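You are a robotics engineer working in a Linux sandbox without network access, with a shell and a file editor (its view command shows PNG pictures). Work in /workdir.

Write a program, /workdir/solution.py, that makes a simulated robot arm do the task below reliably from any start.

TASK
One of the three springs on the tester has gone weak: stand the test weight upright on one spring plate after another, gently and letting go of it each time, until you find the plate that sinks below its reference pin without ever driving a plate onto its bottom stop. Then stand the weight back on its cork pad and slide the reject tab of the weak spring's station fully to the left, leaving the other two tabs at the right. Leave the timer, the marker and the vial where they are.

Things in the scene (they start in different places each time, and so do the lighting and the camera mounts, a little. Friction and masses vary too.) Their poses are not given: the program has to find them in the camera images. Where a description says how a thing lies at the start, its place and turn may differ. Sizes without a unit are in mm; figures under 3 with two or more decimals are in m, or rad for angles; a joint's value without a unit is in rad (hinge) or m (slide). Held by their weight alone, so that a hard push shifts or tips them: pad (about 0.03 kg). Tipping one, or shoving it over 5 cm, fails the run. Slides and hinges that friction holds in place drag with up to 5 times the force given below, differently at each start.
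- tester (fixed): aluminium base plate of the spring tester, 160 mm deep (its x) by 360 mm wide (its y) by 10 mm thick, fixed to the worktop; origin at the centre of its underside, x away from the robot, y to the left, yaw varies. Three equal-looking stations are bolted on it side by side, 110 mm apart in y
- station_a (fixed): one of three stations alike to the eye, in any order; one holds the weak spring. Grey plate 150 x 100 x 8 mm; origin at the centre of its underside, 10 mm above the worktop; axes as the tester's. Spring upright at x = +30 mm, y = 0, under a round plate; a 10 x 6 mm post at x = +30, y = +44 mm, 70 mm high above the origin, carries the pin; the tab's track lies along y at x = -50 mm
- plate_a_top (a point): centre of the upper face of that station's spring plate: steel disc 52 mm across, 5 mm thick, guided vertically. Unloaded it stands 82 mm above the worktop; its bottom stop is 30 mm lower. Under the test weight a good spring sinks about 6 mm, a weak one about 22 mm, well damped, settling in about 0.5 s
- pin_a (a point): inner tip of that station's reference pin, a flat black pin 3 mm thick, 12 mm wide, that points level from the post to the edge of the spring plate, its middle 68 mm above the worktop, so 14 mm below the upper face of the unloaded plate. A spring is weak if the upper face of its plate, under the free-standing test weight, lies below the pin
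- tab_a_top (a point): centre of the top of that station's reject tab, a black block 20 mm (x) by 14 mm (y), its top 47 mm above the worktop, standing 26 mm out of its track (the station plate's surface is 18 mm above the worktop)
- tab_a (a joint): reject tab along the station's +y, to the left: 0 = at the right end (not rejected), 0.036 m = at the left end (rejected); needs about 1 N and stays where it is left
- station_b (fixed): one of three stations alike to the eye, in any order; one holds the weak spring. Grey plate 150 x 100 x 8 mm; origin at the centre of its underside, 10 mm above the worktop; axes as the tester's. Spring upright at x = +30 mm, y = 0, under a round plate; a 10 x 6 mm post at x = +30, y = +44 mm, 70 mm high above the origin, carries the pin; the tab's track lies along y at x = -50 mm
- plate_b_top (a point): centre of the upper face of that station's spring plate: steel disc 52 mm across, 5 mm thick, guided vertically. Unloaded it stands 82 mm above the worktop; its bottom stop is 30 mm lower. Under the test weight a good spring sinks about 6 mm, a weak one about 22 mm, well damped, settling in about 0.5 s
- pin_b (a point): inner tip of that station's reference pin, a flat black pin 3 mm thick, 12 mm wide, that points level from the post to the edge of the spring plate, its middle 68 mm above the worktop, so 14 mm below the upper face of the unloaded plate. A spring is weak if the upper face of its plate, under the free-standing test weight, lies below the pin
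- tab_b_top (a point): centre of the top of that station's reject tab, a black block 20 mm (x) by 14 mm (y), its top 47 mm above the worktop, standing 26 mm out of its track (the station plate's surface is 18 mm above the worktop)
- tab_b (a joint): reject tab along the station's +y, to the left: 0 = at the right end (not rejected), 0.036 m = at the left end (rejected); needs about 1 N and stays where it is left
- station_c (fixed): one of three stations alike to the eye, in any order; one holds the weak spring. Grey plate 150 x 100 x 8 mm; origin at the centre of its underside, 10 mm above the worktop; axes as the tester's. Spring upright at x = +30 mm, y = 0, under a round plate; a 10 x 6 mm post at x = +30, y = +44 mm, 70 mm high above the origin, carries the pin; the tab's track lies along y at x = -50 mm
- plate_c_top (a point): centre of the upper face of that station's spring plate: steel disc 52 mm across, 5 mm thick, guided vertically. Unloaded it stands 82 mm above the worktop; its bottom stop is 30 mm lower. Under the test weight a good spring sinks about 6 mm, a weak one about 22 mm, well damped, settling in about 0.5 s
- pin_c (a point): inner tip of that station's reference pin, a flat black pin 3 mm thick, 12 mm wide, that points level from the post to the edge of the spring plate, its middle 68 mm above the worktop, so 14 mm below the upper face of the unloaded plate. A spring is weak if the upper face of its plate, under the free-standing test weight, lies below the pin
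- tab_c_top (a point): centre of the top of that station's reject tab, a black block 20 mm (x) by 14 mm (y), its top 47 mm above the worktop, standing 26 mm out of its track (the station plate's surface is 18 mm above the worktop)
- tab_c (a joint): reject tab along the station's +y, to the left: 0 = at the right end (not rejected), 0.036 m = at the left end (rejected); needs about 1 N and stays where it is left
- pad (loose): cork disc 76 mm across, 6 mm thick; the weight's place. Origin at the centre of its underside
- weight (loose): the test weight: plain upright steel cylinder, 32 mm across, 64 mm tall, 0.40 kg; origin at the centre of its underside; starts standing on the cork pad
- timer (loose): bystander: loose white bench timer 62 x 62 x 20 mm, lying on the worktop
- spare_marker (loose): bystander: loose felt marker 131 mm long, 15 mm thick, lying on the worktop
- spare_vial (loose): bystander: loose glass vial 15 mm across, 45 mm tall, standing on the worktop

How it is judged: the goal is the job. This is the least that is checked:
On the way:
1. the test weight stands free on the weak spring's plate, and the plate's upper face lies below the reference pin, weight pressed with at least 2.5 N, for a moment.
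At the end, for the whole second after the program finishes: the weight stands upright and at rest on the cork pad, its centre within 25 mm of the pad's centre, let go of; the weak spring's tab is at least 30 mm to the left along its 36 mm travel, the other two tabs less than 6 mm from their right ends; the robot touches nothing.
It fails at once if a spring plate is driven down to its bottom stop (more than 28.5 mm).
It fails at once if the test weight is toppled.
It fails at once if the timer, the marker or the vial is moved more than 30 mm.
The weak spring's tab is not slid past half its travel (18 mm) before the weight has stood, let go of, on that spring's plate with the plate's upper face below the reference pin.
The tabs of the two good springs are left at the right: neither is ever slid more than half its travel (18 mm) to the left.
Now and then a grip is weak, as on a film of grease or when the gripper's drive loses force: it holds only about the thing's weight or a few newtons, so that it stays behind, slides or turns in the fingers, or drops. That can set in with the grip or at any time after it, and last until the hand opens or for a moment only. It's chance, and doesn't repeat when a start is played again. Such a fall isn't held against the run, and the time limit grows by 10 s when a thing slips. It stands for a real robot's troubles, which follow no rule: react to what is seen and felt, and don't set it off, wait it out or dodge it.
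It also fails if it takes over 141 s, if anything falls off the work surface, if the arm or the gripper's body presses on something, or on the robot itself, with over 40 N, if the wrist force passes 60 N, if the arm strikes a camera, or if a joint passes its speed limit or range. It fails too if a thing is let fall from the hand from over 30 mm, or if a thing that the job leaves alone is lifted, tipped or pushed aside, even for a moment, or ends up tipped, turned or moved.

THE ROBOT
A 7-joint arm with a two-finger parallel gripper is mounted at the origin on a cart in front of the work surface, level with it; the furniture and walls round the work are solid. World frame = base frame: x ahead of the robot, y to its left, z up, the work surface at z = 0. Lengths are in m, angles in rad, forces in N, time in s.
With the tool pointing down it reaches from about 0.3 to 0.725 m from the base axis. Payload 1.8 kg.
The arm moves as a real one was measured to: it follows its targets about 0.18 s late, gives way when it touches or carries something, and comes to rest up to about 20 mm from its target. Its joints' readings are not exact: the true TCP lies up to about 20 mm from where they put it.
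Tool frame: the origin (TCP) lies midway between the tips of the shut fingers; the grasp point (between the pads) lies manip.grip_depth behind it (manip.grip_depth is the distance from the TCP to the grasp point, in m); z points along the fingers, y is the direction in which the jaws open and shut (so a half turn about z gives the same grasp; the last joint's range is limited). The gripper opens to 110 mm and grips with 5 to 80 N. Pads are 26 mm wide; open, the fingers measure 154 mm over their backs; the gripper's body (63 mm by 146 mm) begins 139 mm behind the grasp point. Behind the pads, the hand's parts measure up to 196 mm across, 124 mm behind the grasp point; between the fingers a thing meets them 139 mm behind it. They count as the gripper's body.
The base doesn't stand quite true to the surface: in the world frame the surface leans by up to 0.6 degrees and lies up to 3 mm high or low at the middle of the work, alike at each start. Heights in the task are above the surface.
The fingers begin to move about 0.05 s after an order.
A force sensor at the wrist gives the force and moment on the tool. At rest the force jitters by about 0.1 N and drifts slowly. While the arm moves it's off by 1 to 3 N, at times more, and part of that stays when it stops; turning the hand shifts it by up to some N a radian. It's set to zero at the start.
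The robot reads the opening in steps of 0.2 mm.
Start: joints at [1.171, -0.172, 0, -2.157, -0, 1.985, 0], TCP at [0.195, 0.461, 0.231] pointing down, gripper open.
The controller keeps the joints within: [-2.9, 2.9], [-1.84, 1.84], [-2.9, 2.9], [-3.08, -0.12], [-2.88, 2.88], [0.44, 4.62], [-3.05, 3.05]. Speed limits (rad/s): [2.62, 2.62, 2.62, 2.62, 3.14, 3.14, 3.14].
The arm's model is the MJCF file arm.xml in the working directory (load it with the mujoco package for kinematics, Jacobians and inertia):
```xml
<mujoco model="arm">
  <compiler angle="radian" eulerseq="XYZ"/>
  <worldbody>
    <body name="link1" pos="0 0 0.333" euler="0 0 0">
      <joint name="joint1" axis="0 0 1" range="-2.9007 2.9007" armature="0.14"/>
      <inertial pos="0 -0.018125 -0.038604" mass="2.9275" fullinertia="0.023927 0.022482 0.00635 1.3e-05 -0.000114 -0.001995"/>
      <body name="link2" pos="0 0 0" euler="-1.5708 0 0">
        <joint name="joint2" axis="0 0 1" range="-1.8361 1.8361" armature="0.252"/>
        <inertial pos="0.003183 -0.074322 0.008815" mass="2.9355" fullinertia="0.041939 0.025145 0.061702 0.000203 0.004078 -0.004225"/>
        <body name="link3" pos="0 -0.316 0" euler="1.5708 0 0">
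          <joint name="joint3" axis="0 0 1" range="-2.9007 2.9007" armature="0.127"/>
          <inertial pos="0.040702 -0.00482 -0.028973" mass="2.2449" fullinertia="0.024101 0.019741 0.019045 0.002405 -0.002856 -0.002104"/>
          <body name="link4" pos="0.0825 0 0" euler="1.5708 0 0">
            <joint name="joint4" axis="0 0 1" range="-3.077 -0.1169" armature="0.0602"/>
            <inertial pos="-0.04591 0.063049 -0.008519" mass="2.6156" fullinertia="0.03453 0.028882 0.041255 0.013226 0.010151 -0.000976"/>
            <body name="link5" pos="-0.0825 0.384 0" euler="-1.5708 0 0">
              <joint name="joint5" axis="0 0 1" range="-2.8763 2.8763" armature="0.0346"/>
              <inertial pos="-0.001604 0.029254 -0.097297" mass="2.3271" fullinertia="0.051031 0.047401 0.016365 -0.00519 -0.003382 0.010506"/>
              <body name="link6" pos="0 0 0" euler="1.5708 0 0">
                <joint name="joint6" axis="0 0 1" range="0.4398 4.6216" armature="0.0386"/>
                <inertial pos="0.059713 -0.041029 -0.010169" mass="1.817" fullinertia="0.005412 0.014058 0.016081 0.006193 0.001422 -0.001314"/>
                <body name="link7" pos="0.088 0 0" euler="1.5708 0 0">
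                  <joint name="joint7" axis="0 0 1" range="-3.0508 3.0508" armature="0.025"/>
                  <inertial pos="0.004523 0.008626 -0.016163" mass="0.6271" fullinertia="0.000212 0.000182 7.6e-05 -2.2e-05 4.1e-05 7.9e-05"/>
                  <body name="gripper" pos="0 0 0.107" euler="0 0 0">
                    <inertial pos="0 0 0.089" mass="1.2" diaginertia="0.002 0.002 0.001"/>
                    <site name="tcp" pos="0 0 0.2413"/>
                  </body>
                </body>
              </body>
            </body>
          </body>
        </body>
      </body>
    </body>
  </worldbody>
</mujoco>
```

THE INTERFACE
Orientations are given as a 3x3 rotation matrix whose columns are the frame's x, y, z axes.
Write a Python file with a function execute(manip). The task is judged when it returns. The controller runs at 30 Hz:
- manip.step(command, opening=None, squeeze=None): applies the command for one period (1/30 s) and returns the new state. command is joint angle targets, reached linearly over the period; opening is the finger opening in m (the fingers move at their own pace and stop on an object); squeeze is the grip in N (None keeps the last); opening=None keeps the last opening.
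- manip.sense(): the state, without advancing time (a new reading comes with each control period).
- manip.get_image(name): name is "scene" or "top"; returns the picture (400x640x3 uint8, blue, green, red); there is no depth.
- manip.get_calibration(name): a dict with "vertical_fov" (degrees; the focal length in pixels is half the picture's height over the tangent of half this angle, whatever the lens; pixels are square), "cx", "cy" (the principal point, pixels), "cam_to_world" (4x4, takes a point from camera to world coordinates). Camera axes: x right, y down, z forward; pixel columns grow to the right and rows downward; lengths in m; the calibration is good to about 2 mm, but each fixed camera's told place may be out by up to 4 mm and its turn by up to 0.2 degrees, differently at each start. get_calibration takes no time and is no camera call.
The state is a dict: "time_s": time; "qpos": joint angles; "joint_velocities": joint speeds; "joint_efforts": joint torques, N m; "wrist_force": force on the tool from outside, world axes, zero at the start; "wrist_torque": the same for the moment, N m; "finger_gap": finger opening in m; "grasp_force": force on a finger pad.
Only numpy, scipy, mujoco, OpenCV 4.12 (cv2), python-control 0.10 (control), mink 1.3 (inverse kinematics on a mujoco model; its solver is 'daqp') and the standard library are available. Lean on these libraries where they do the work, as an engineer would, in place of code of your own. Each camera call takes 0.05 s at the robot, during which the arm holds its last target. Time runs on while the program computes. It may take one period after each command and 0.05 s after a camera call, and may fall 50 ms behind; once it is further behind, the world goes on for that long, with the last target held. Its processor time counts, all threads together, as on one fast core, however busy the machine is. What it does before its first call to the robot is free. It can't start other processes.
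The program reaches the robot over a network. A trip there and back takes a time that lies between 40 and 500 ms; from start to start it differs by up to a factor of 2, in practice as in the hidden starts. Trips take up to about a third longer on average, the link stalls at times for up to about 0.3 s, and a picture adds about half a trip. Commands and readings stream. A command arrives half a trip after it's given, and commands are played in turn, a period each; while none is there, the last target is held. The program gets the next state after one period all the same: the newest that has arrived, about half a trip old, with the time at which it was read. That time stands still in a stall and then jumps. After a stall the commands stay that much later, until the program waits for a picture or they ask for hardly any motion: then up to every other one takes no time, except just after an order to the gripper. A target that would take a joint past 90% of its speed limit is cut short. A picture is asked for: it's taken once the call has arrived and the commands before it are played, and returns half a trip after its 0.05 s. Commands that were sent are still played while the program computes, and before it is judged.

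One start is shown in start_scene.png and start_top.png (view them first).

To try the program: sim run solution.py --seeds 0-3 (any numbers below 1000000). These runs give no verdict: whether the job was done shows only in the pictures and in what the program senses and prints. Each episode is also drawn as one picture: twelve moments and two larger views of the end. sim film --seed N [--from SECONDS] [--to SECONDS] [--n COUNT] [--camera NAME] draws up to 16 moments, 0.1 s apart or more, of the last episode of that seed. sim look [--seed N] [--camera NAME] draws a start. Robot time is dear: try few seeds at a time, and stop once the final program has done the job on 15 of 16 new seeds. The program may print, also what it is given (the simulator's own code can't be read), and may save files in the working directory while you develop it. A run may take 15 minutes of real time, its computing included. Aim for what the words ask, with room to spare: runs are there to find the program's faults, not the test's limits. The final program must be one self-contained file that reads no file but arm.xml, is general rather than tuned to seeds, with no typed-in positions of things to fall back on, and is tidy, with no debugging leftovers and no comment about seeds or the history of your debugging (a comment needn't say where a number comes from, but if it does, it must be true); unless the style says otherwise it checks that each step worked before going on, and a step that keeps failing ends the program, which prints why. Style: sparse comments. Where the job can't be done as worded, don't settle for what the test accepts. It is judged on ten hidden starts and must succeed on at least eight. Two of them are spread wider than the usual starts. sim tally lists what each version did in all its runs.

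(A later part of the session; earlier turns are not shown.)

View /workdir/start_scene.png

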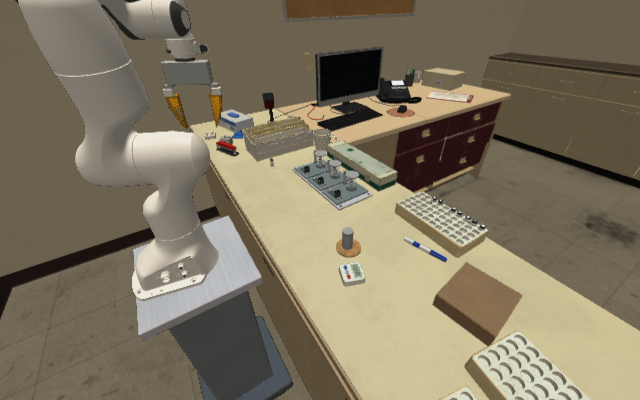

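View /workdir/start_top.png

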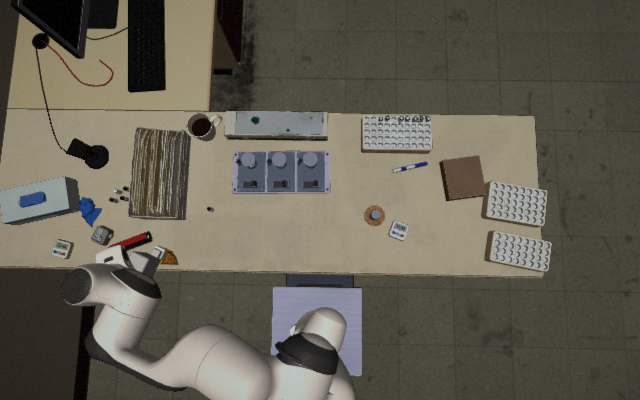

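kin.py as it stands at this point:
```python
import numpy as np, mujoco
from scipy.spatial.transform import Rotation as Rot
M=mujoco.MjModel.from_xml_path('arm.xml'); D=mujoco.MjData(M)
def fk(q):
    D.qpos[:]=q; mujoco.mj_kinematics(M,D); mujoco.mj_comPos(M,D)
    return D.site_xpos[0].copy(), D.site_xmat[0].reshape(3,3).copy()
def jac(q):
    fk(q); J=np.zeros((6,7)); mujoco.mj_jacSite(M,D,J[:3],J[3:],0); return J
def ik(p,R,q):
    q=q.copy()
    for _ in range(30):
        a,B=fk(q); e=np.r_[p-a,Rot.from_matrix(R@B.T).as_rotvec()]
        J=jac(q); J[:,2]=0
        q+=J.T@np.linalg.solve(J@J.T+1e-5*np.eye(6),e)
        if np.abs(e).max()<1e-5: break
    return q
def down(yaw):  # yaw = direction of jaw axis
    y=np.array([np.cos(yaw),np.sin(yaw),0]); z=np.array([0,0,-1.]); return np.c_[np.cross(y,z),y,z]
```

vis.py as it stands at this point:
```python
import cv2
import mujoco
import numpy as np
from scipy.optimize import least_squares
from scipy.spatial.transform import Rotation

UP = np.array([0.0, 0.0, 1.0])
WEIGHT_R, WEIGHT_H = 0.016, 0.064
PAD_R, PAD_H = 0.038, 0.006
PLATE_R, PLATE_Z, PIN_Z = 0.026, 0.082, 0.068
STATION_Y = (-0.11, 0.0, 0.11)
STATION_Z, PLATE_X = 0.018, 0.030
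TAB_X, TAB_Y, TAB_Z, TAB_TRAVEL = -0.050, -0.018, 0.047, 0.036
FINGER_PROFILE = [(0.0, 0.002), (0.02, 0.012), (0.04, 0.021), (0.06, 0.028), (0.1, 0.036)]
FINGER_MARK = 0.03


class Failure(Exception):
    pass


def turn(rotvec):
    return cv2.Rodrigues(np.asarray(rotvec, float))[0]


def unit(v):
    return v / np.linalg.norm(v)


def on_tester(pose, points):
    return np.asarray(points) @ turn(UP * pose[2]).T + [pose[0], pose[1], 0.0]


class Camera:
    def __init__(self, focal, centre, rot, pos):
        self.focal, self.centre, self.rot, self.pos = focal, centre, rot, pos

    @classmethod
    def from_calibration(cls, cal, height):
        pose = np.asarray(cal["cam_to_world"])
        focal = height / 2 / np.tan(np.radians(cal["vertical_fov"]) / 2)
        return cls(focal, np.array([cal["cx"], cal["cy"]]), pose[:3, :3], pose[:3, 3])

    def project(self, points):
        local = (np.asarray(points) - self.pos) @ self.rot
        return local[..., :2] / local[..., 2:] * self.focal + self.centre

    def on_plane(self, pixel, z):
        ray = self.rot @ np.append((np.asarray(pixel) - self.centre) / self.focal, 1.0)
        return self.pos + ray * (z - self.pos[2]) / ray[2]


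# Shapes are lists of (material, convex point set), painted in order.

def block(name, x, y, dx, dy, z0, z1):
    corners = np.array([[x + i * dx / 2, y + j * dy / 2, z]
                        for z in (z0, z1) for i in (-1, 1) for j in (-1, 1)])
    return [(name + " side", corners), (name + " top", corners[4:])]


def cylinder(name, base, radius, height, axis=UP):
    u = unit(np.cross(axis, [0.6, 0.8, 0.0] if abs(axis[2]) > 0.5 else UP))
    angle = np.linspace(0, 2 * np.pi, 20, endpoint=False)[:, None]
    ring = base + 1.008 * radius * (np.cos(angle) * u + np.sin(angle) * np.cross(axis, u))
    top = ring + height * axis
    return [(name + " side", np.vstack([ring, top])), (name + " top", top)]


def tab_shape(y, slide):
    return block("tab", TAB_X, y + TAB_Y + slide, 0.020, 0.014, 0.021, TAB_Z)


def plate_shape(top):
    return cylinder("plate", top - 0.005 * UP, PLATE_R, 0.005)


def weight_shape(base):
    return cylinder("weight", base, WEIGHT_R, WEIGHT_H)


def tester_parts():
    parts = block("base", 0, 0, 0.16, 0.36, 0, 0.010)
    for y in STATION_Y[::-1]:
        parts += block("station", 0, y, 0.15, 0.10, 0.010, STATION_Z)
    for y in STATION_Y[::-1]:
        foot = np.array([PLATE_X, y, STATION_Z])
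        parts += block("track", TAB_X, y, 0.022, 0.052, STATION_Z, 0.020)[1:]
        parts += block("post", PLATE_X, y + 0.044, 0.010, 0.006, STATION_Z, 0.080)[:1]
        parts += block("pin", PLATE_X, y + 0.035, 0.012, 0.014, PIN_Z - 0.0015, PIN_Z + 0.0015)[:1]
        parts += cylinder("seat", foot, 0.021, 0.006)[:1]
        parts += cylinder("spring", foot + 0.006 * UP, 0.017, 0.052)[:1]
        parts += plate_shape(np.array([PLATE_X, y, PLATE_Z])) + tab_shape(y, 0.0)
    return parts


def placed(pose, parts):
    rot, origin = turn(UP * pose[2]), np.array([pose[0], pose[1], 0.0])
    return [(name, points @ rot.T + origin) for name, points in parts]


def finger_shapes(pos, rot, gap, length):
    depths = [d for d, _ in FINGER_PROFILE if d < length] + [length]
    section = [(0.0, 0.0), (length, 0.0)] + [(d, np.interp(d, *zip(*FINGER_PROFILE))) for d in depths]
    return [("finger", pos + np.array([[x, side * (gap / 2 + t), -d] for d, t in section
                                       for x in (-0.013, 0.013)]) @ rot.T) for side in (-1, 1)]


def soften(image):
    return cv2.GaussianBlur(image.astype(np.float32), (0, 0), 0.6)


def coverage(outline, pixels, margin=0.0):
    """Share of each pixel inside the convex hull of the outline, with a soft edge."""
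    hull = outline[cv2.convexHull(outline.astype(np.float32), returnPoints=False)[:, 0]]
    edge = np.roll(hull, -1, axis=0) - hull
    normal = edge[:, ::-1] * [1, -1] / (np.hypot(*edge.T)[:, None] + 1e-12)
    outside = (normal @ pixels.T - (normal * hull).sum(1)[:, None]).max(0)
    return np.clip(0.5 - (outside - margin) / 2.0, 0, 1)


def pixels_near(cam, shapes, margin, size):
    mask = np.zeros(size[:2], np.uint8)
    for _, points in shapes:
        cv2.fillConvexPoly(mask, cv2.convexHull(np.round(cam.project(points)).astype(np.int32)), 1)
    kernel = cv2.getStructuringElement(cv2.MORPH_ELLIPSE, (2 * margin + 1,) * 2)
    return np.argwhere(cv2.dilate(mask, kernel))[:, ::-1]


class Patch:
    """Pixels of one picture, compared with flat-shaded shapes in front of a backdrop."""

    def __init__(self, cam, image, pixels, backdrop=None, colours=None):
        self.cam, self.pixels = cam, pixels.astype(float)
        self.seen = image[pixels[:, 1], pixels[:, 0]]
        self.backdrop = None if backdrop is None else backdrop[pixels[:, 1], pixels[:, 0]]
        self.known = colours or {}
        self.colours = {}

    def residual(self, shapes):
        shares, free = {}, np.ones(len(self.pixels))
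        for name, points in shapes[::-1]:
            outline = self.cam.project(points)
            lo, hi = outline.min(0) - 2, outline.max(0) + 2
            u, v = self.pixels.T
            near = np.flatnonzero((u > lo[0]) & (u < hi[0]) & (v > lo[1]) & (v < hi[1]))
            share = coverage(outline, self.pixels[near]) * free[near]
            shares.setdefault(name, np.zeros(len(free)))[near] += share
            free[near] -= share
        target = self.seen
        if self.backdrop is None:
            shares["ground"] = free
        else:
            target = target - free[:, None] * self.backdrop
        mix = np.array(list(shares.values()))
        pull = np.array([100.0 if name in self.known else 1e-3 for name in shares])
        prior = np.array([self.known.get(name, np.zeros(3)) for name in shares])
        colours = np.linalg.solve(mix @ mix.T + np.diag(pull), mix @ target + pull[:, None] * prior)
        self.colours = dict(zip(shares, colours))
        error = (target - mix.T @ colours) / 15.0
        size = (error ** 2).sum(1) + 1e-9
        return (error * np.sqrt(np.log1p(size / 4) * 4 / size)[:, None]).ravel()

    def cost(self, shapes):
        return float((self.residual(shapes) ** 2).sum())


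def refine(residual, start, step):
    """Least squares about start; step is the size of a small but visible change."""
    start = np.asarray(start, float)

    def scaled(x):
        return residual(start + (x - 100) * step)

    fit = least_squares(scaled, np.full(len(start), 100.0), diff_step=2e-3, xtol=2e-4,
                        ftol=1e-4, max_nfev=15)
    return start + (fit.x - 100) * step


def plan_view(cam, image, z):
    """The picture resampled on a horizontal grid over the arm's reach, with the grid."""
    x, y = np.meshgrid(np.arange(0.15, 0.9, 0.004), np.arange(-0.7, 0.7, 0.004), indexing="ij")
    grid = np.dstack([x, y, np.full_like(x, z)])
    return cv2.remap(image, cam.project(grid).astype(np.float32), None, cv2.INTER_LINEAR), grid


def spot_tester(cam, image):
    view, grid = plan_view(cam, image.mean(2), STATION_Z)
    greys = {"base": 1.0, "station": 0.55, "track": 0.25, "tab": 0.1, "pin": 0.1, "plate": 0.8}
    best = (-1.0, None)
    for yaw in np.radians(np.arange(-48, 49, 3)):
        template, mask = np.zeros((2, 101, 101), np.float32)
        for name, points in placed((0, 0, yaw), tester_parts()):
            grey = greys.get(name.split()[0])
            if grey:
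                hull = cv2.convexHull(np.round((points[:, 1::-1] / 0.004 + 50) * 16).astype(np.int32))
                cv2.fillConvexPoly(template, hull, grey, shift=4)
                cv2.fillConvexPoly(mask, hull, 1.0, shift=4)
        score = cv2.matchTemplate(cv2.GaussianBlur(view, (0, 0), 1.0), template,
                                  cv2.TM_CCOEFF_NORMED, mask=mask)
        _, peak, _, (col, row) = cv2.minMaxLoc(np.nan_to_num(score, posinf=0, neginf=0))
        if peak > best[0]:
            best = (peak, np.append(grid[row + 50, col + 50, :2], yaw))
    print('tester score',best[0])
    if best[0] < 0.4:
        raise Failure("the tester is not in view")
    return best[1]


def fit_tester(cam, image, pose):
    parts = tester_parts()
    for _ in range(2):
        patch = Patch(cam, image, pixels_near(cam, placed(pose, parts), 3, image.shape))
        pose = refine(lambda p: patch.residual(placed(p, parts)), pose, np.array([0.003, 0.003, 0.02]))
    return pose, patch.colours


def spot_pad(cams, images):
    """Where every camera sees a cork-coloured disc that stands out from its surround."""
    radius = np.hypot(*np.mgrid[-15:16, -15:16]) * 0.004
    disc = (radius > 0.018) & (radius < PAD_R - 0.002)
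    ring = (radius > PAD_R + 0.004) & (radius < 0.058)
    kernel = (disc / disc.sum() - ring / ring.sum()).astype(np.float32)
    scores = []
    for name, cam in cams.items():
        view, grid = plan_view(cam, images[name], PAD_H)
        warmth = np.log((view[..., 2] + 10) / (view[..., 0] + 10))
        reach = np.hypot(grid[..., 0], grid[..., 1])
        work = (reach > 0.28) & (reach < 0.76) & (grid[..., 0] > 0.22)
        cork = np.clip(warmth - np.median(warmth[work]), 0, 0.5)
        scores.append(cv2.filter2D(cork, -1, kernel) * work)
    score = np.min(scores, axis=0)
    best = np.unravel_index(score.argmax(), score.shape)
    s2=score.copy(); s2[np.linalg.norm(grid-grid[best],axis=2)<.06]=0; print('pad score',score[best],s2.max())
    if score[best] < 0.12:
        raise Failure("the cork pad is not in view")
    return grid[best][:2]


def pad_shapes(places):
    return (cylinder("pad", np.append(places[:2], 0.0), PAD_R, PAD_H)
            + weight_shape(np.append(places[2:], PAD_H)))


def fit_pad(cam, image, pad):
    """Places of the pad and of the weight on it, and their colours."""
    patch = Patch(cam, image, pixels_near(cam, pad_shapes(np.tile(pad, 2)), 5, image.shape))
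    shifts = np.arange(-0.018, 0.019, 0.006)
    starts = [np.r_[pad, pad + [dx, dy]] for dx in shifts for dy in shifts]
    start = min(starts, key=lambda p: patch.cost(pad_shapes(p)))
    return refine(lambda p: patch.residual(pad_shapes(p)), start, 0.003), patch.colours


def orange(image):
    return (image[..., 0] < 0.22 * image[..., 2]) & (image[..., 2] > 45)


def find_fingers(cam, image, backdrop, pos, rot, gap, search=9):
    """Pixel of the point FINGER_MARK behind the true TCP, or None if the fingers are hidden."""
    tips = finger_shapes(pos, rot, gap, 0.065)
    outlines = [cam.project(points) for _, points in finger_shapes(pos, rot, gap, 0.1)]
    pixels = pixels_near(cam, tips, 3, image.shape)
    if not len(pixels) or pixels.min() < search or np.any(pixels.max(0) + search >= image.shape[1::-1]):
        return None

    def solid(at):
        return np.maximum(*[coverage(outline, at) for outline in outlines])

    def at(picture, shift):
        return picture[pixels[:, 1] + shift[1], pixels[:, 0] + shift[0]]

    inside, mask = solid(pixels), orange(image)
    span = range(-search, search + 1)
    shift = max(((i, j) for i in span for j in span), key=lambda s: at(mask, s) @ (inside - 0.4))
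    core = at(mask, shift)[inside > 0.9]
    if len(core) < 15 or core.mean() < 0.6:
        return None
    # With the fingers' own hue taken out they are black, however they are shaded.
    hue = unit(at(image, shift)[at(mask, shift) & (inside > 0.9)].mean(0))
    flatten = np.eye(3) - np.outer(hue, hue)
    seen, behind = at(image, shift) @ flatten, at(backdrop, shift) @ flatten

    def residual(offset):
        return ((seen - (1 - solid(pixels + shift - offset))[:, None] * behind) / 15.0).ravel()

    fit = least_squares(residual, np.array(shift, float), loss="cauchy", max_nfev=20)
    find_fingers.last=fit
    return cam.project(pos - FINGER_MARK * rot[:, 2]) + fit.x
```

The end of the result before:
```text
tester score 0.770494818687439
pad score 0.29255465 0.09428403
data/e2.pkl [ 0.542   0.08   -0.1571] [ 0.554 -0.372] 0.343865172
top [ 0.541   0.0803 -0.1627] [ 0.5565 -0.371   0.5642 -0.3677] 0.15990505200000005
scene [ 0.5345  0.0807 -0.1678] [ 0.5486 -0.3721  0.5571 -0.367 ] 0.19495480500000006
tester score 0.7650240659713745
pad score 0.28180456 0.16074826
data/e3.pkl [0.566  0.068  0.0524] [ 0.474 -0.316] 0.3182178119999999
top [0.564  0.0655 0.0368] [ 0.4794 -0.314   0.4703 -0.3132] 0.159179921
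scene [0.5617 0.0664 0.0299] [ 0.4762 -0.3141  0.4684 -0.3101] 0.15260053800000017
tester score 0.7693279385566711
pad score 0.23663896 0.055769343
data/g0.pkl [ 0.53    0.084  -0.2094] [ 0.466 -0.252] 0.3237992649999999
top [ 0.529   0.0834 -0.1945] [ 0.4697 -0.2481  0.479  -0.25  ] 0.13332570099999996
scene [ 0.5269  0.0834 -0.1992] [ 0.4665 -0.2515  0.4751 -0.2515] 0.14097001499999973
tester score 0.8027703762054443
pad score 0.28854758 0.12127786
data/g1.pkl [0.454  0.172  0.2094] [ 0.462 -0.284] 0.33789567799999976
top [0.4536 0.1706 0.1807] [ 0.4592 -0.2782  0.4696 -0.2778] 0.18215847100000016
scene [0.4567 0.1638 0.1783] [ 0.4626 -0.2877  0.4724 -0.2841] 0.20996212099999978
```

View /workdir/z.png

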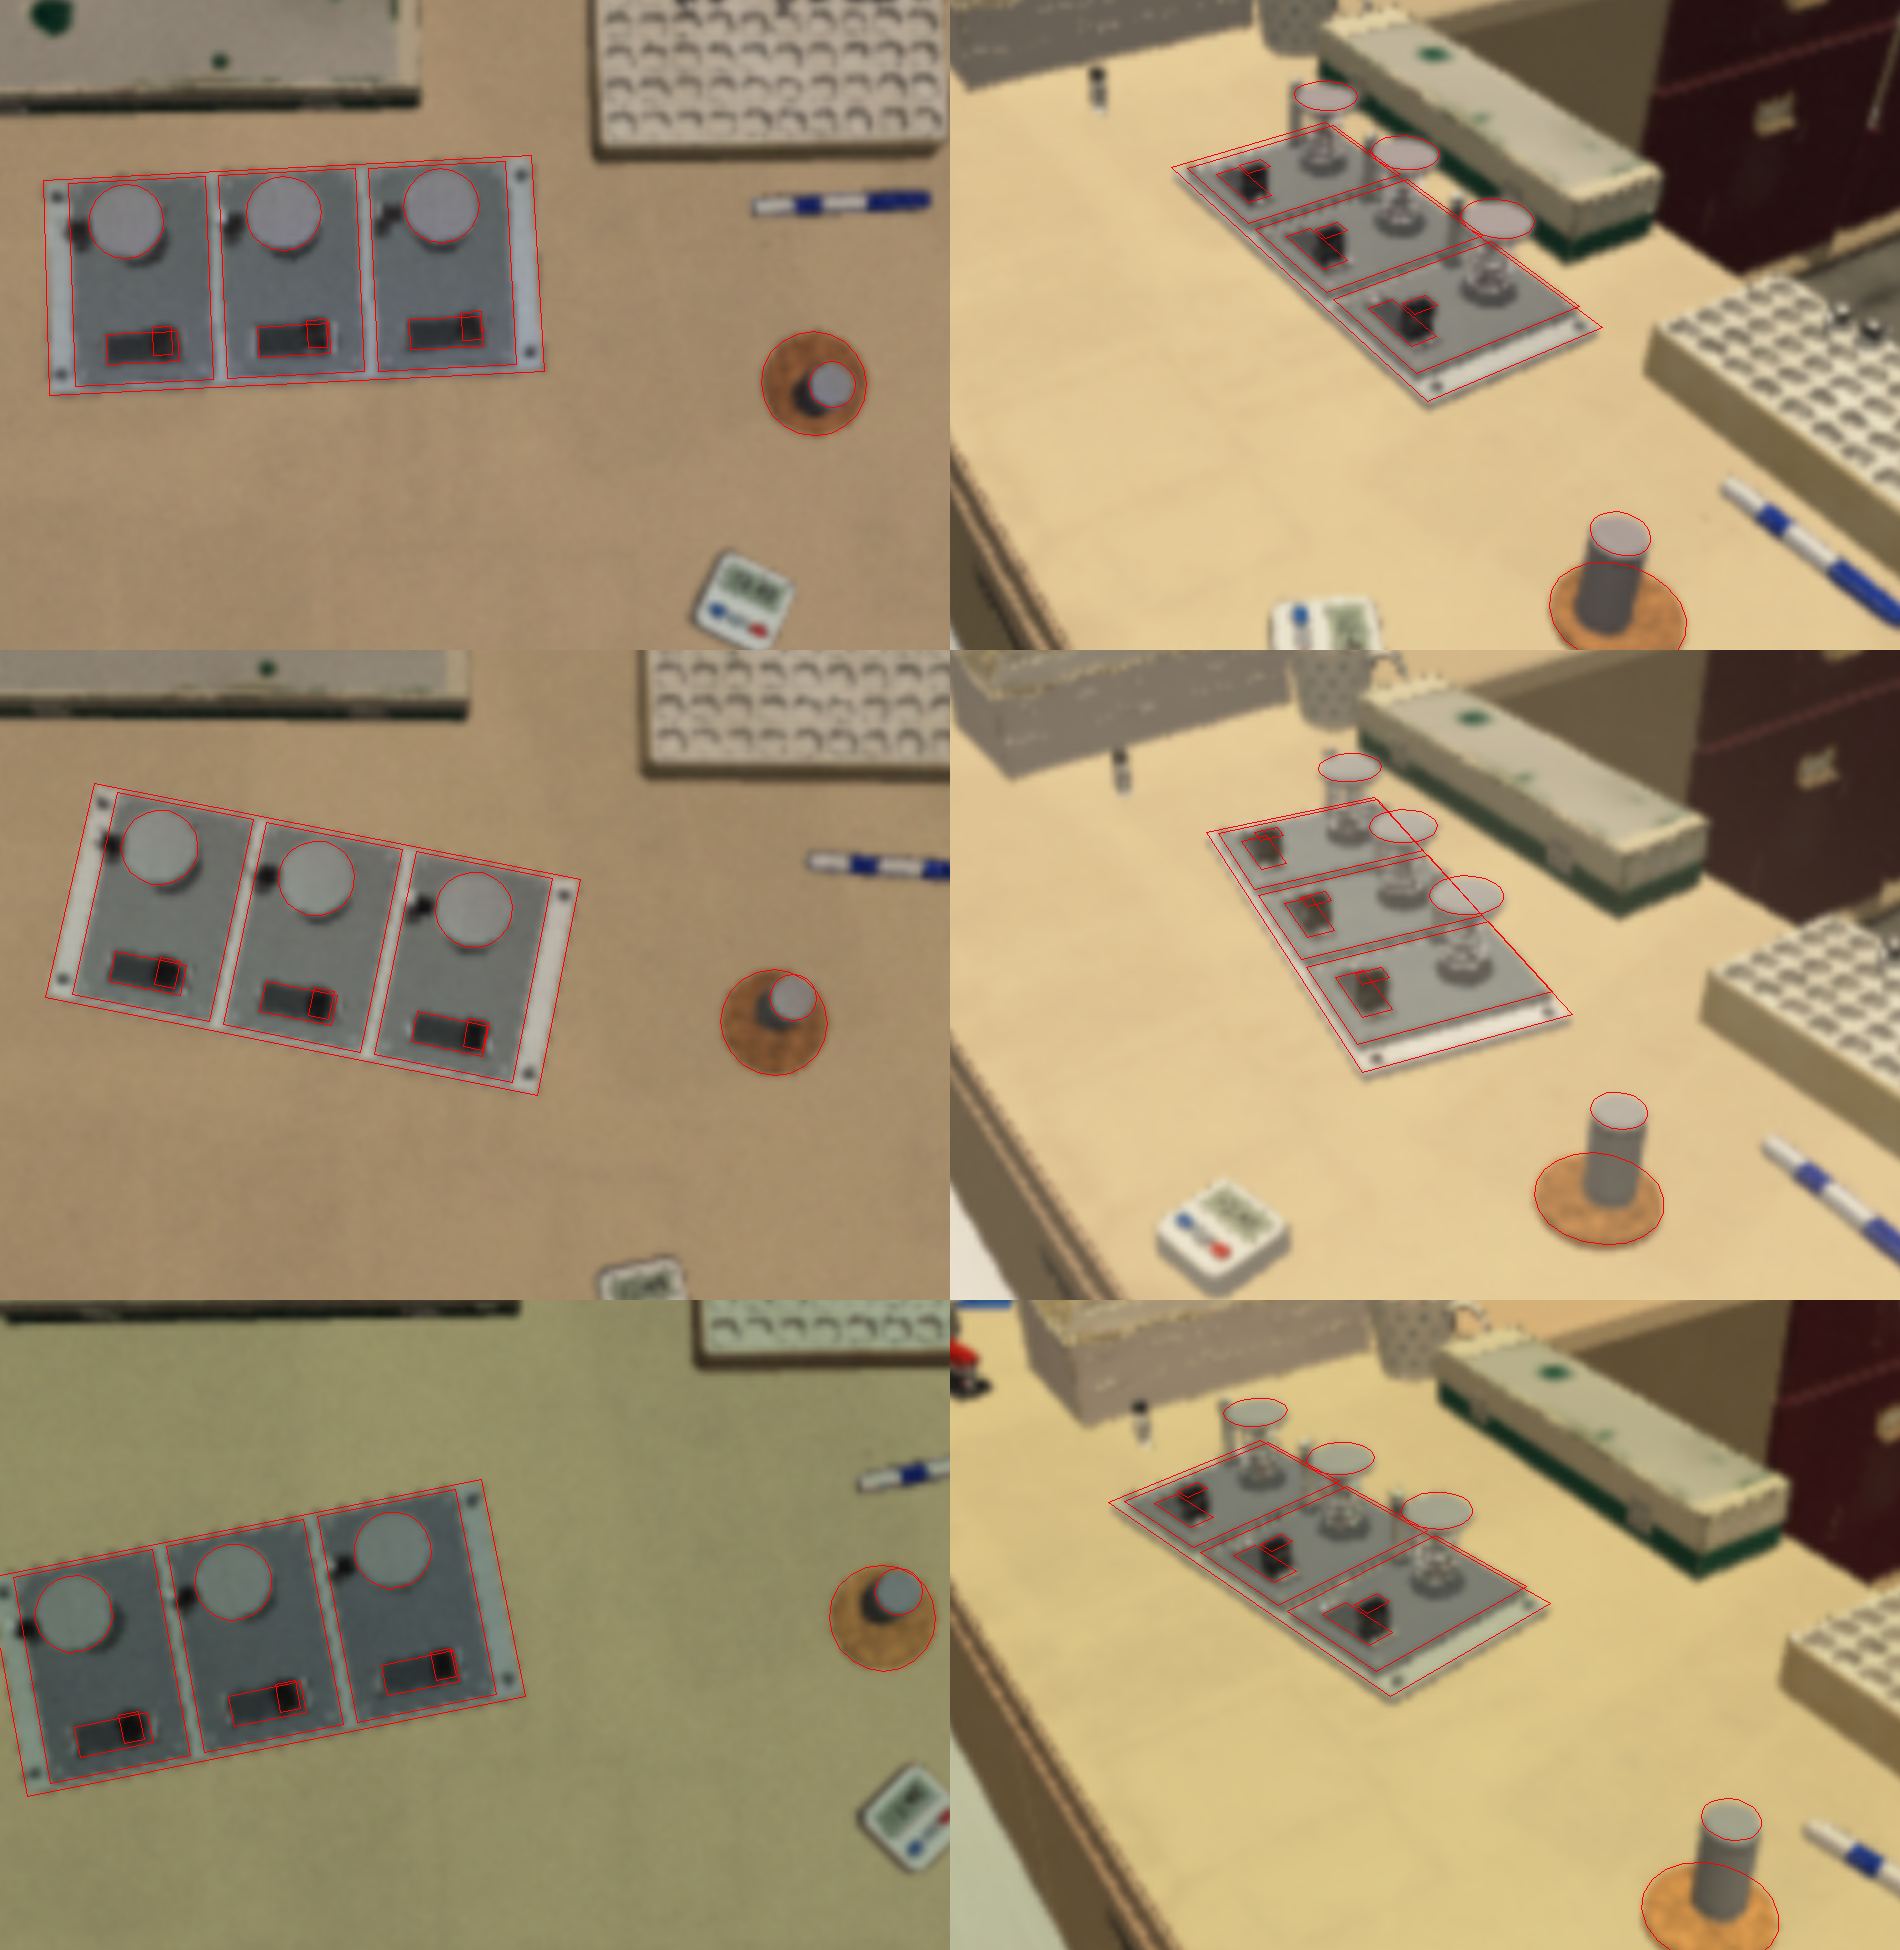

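```bash
cd /workdir; cat > t2.py <<'E'
import pickle,time,sys,glob
import vis
from vis import *
from kin import fk
from scipy.optimize import minimize
np.set_printoptions(precision=4,suppress=True,linewidth=150)
S=[]
for g in (2,3):
    d=pickle.load(open(f'data/e{g}.pkl','rb'))
    cams={n:Camera.from_calibration(d['cal'][n],400) for n in d['cal']}
    for sh in d['shots'][1:]:
        n='top' if sh['tag']=='g' else 'scene'
        S.append((g,sh['tag'],cams[n],soften(sh[n]),soften(d['shots'][0][n]),*fk(sh['s']['qpos']),sh['s']['finger_gap']))
def run(show=False):
    c=0;ims=[]
    for g,tag,*a in S:
        if not show and tag in 'ab':continue
        uv=find_fingers(*a);f=find_fingers.last;c+=f.cost/len(f.fun)
        if show:
            print(g,tag,uv,f.x,f.cost/len(f.fun));K=6;o=uv-[26,26]
            v=cv2.warpAffine(a[1],np.array([[K,0,-o[0]*K],[0,K,-o[1]*K]]),(52*K,52*K),flags=cv2.INTER_CUBIC).clip(0,255).astype(np.uint8)
            for nm,P in finger_shapes(*a[3:],.1): cv2.polylines(v,[cv2.convexHull(((a[0].project(P)+f.x-o)*K).round().astype(np.int32))],True,(255,0,0),1)
            ims.append(v)
    if show: cv2.imwrite('z.png',np.vstack([np.hstack(ims[:7]),np.hstack(ims[7:])]))
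    return c
D=[0,.02,.04,.06,.1]
def f(t):
    vis.FINGER_PROFILE[:]=list(zip(D,t/1e3));return run()
r=minimize(f,[2,12,21,28,36.],method='Nelder-Mead',options=dict(maxfev=150,initial_simplex=np.array([2,12,21,28,36.])+np.vstack([np.zeros(5),2*np.eye(5)])));print(r.x,r.fun);f(r.x);run(True)
E
OMP_NUM_THREADS=1 python t2.py
```

View /workdir/z.png

```text
[-1.3238 12.11   21.0537 19.7596 41.4234] 0.25571887665167226
2 a [278.5195 126.9419] [-3.6917  1.6076] 0.04574736494650622
2 b [314.6882 147.1572] [-3.8994  1.2903] 0.027751858522282156
2 c [375.3111 199.1911] [-5.2345 -0.1064] 0.031428312388571716
2 d [383.6752 218.7897] [-5.1857 -2.3403] 0.033105584174963856
2 e [383.2032 219.9905] [-5.6539 -1.1411] 0.014207951830402066
2 f [383.8191 219.0156] [-5.0824 -2.0869] 0.03342106556481937
2 g [372.209 167.809] [-2.8935 -0.2718] 0.026268127108156764
3 a [285.0914 132.825 ] [-3.2238  2.2748] 0.05017281070690387
3 b [320.9461 154.0763] [-3.3498  1.8915] 0.029597383355182118
3 c [380.9281 209.0294] [-4.3816 -0.2753] 0.024936832731652987
3 d [389.2747 230.751 ] [-3.9916 -3.1706] 0.03198065225775522
3 e [388.7839 231.9773] [-4.4767 -1.9471] 0.012982242473936421
3 f [389.5375 231.0684] [-3.7691 -2.8267] 0.02369405406070692
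3 g None [-3.7691 -2.8267] 0.02369405406070692
Traceback (most recent call last):
  File "/workdir/t2.py", line 29, in <module>
    r=minimize(f,[2,12,21,28,36.],method='Nelder-Mead',options=dict(maxfev=150,initial_simplex=np.array([2,12,21,28,36.])+np.vstack([np.zeros(5),2*np.eye(5)])));print(r.x,r.fun);f(r.x);run(True)
                                                                                                                                                                                         ~~~^^^^^^
  File "/workdir/t2.py", line 20, in run
    print(g,tag,uv,f.x,f.cost/len(f.fun));K=6;o=uv-[26,26]
                                                ~~^~~~~~~~
TypeError: unsupported operand type(s) for -: 'NoneType' and 'list'
```

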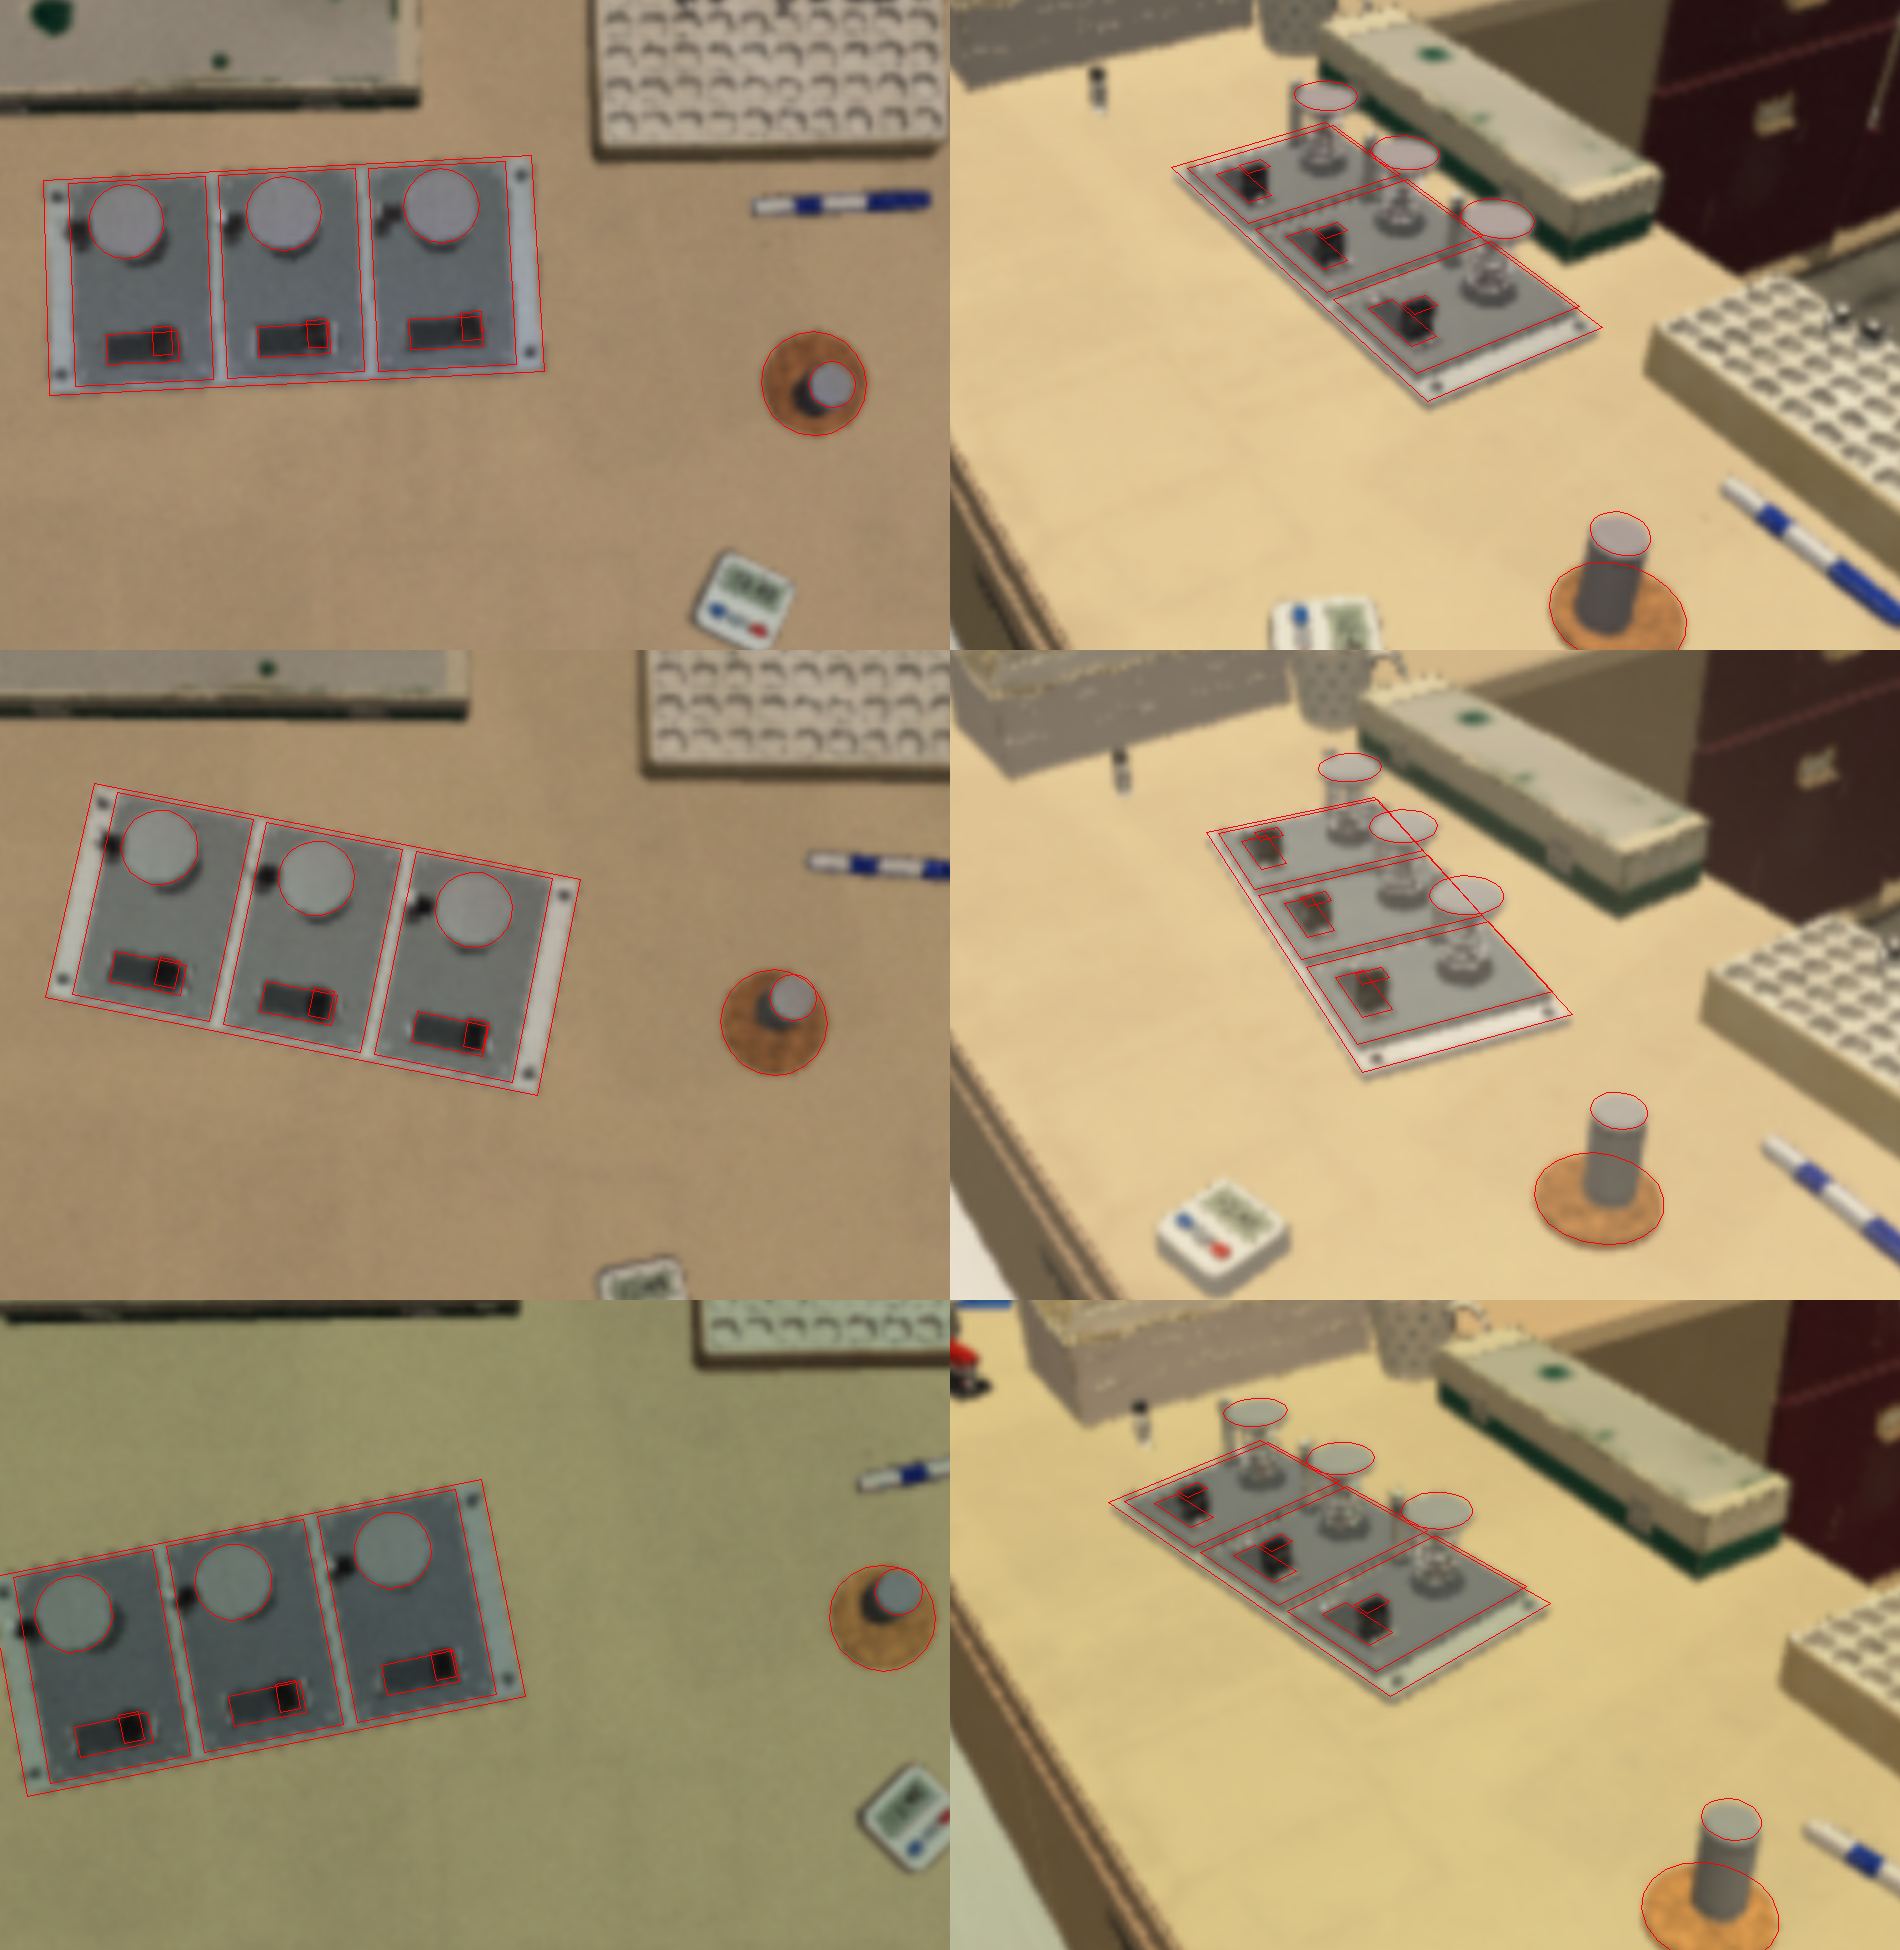

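```bash
cd /workdir; sed -i 's/< 0.22 \* image/< 0.33 * image/' vis.py; cat > t3.py <<'E'
import pickle,time,sys,glob
import vis
from vis import *
from kin import fk
np.set_printoptions(precision=2,suppress=True,linewidth=150)
S=[]
for k,g in enumerate((2,3)):
    d=pickle.load(open(f'data/e{g}.pkl','rb'))
    cams={n:Camera.from_calibration(d['cal'][n],400) for n in d['cal']}
    for sh in d['shots'][1:]:
        n='top' if sh['tag']=='g' else 'scene'
        cam,im,bg=cams[n],soften(sh[n]),soften(d['shots'][0][n]);q=sh['s']['qpos'];gap=sh['s']['finger_gap']
        find_fingers(cam,im,bg,*fk(q),gap);s=find_fingers.last.x
        px=pixels_near(cam,finger_shapes(*fk(q),gap,.075),3,im.shape)+s.round().astype(int)
        a=im[px[:,1],px[:,0]];m=orange(a);hue=unit(np.median(a[m],0));F=np.eye(3)-np.outer(hue,hue);print(g,sh['tag'],s,hue)
        S.append(dict(k=k,n=n,cam=cam,im=im,q=q,gap=gap,px=px,seen=a@F,bg=bg[px[:,1],px[:,0]]@F,s=s))
D=[0,.015,.03,.045,.06,.08,.1]
def shapes(x,s):
    t=x[:7]/1e3;w=x[7:9]/1e3;go=x[9]/1e3;y=x[10+s['k']*13:]
    p,R=fk(s['q']+y[:7]/100);p=p+(y[7:10] if s['n']=='scene' else y[10:13])/1e3
    sec=[(0,0),(.1,0)]+list(zip(D,t))
    return [s['cam'].project(p+np.array([[xx*np.interp(d,[0,.1],w),side*(s['gap']/2+go+tt),-d] for d,tt in sec for xx in(-1,1)])@R.T) for side in(-1,1)]
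def res(x,solo=False):
    o=[]
    for s in S:
        a=np.maximum(*[coverage(P,s['px']) for P in shapes(x,s)]);o.append(((s['seen']-(1-a)[:,None]*s['bg'])/15).ravel())
    return o if solo else np.hstack(o+[x[10:]*np.tile([1]*7+[.3]*6,2)*.7,np.diff(x[:7],2)*.2])
def pre(x):
    x=np.r_[x0[:10],x]
    return np.hstack([(np.mean(shapes(x,s),(0,1))-np.mean(shapes(x0,s),(0,1))-s['s'])/.5 for s in S]+[x[10:]*np.tile([1]*7+[.3]*6,2)])
x0=np.r_[2,9,16,21,25,30,34,13,13,0,np.zeros(26)]
y=least_squares(pre,np.zeros(26)).x
r=least_squares(lambda x:res(x-100),np.r_[x0[:10],y]+100,loss='soft_l1',diff_step=3e-4,max_nfev=40);x=r.x-100;print(x[:10],x[10:23],x[23:],sep='\n');print([np.mean(o**2).round(3) for o in res(x,True)])
ims=[]
for s in S:
    P=shapes(x,s);K=5;o=np.mean(P,(0,1))-[27,27]
    v=cv2.warpAffine(s['im'],np.array([[K,0,-o[0]*K],[0,K,-o[1]*K]]),(54*K,64*K),flags=cv2.INTER_CUBIC).clip(0,255).astype(np.uint8)
    for p in P: cv2.polylines(v,[cv2.convexHull(((p-o)*K).round().astype(np.int32))],True,(255,0,0),1)
    ims.append(v)
cv2.imwrite('z.png',np.vstack([np.hstack(ims[:7]),np.hstack(ims[7:])]))
E
OMP_NUM_THREADS=1 python t3.py
```

View /workdir/z.png

```text
2 a [-3.74  1.63] [0.12 0.55 0.82]
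2 b [-3.93  1.18] [0.12 0.55 0.83]
2 c [-5.25 -0.18] [0.11 0.56 0.82]
2 d [-5.12 -2.4 ] [0.1  0.55 0.83]
2 e [-5.6  -1.12] [0.09 0.55 0.83]
2 f [-5.07 -2.28] [0.11 0.55 0.83]
2 g [-2.98 -0.36] [0.17 0.52 0.84]
3 a [-3.28  2.26] [0.13 0.57 0.81]
3 b [-3.39  1.75] [0.13 0.56 0.82]
3 c [-4.35 -0.42] [0.13 0.56 0.82]
3 d [-3.94 -3.24] [0.11 0.56 0.82]
3 e [-4.44 -2.08] [0.1  0.56 0.83]
3 f [-3.75 -2.99] [0.13 0.56 0.82]
3 g [-1.83  0.32] [0.18 0.52 0.83]
[ 2.41 10.93 18.42 24.13 29.58 37.99 35.51 12.81 12.45 -0.14]
[ 4.58  1.78 -3.51 -0.03  1.17 -0.61  0.01 -3.7   5.71  4.38  2.01 -1.98  1.01]
[ 5.32  1.06 -4.25 -0.07  1.69 -0.98 -0.02 -0.73  4.13 -0.23 -4.14 -5.56  6.95]
[np.float64(0.139), np.float64(0.04), np.float64(0.044), np.float64(0.084), np.float64(0.095), np.float64(0.089), np.float64(0.565), np.float64(0.204), np.float64(0.054), np.float64(0.036), np.float64(0.08), np.float64(0.09), np.float64(0.112), np.float64(0.26)]
```

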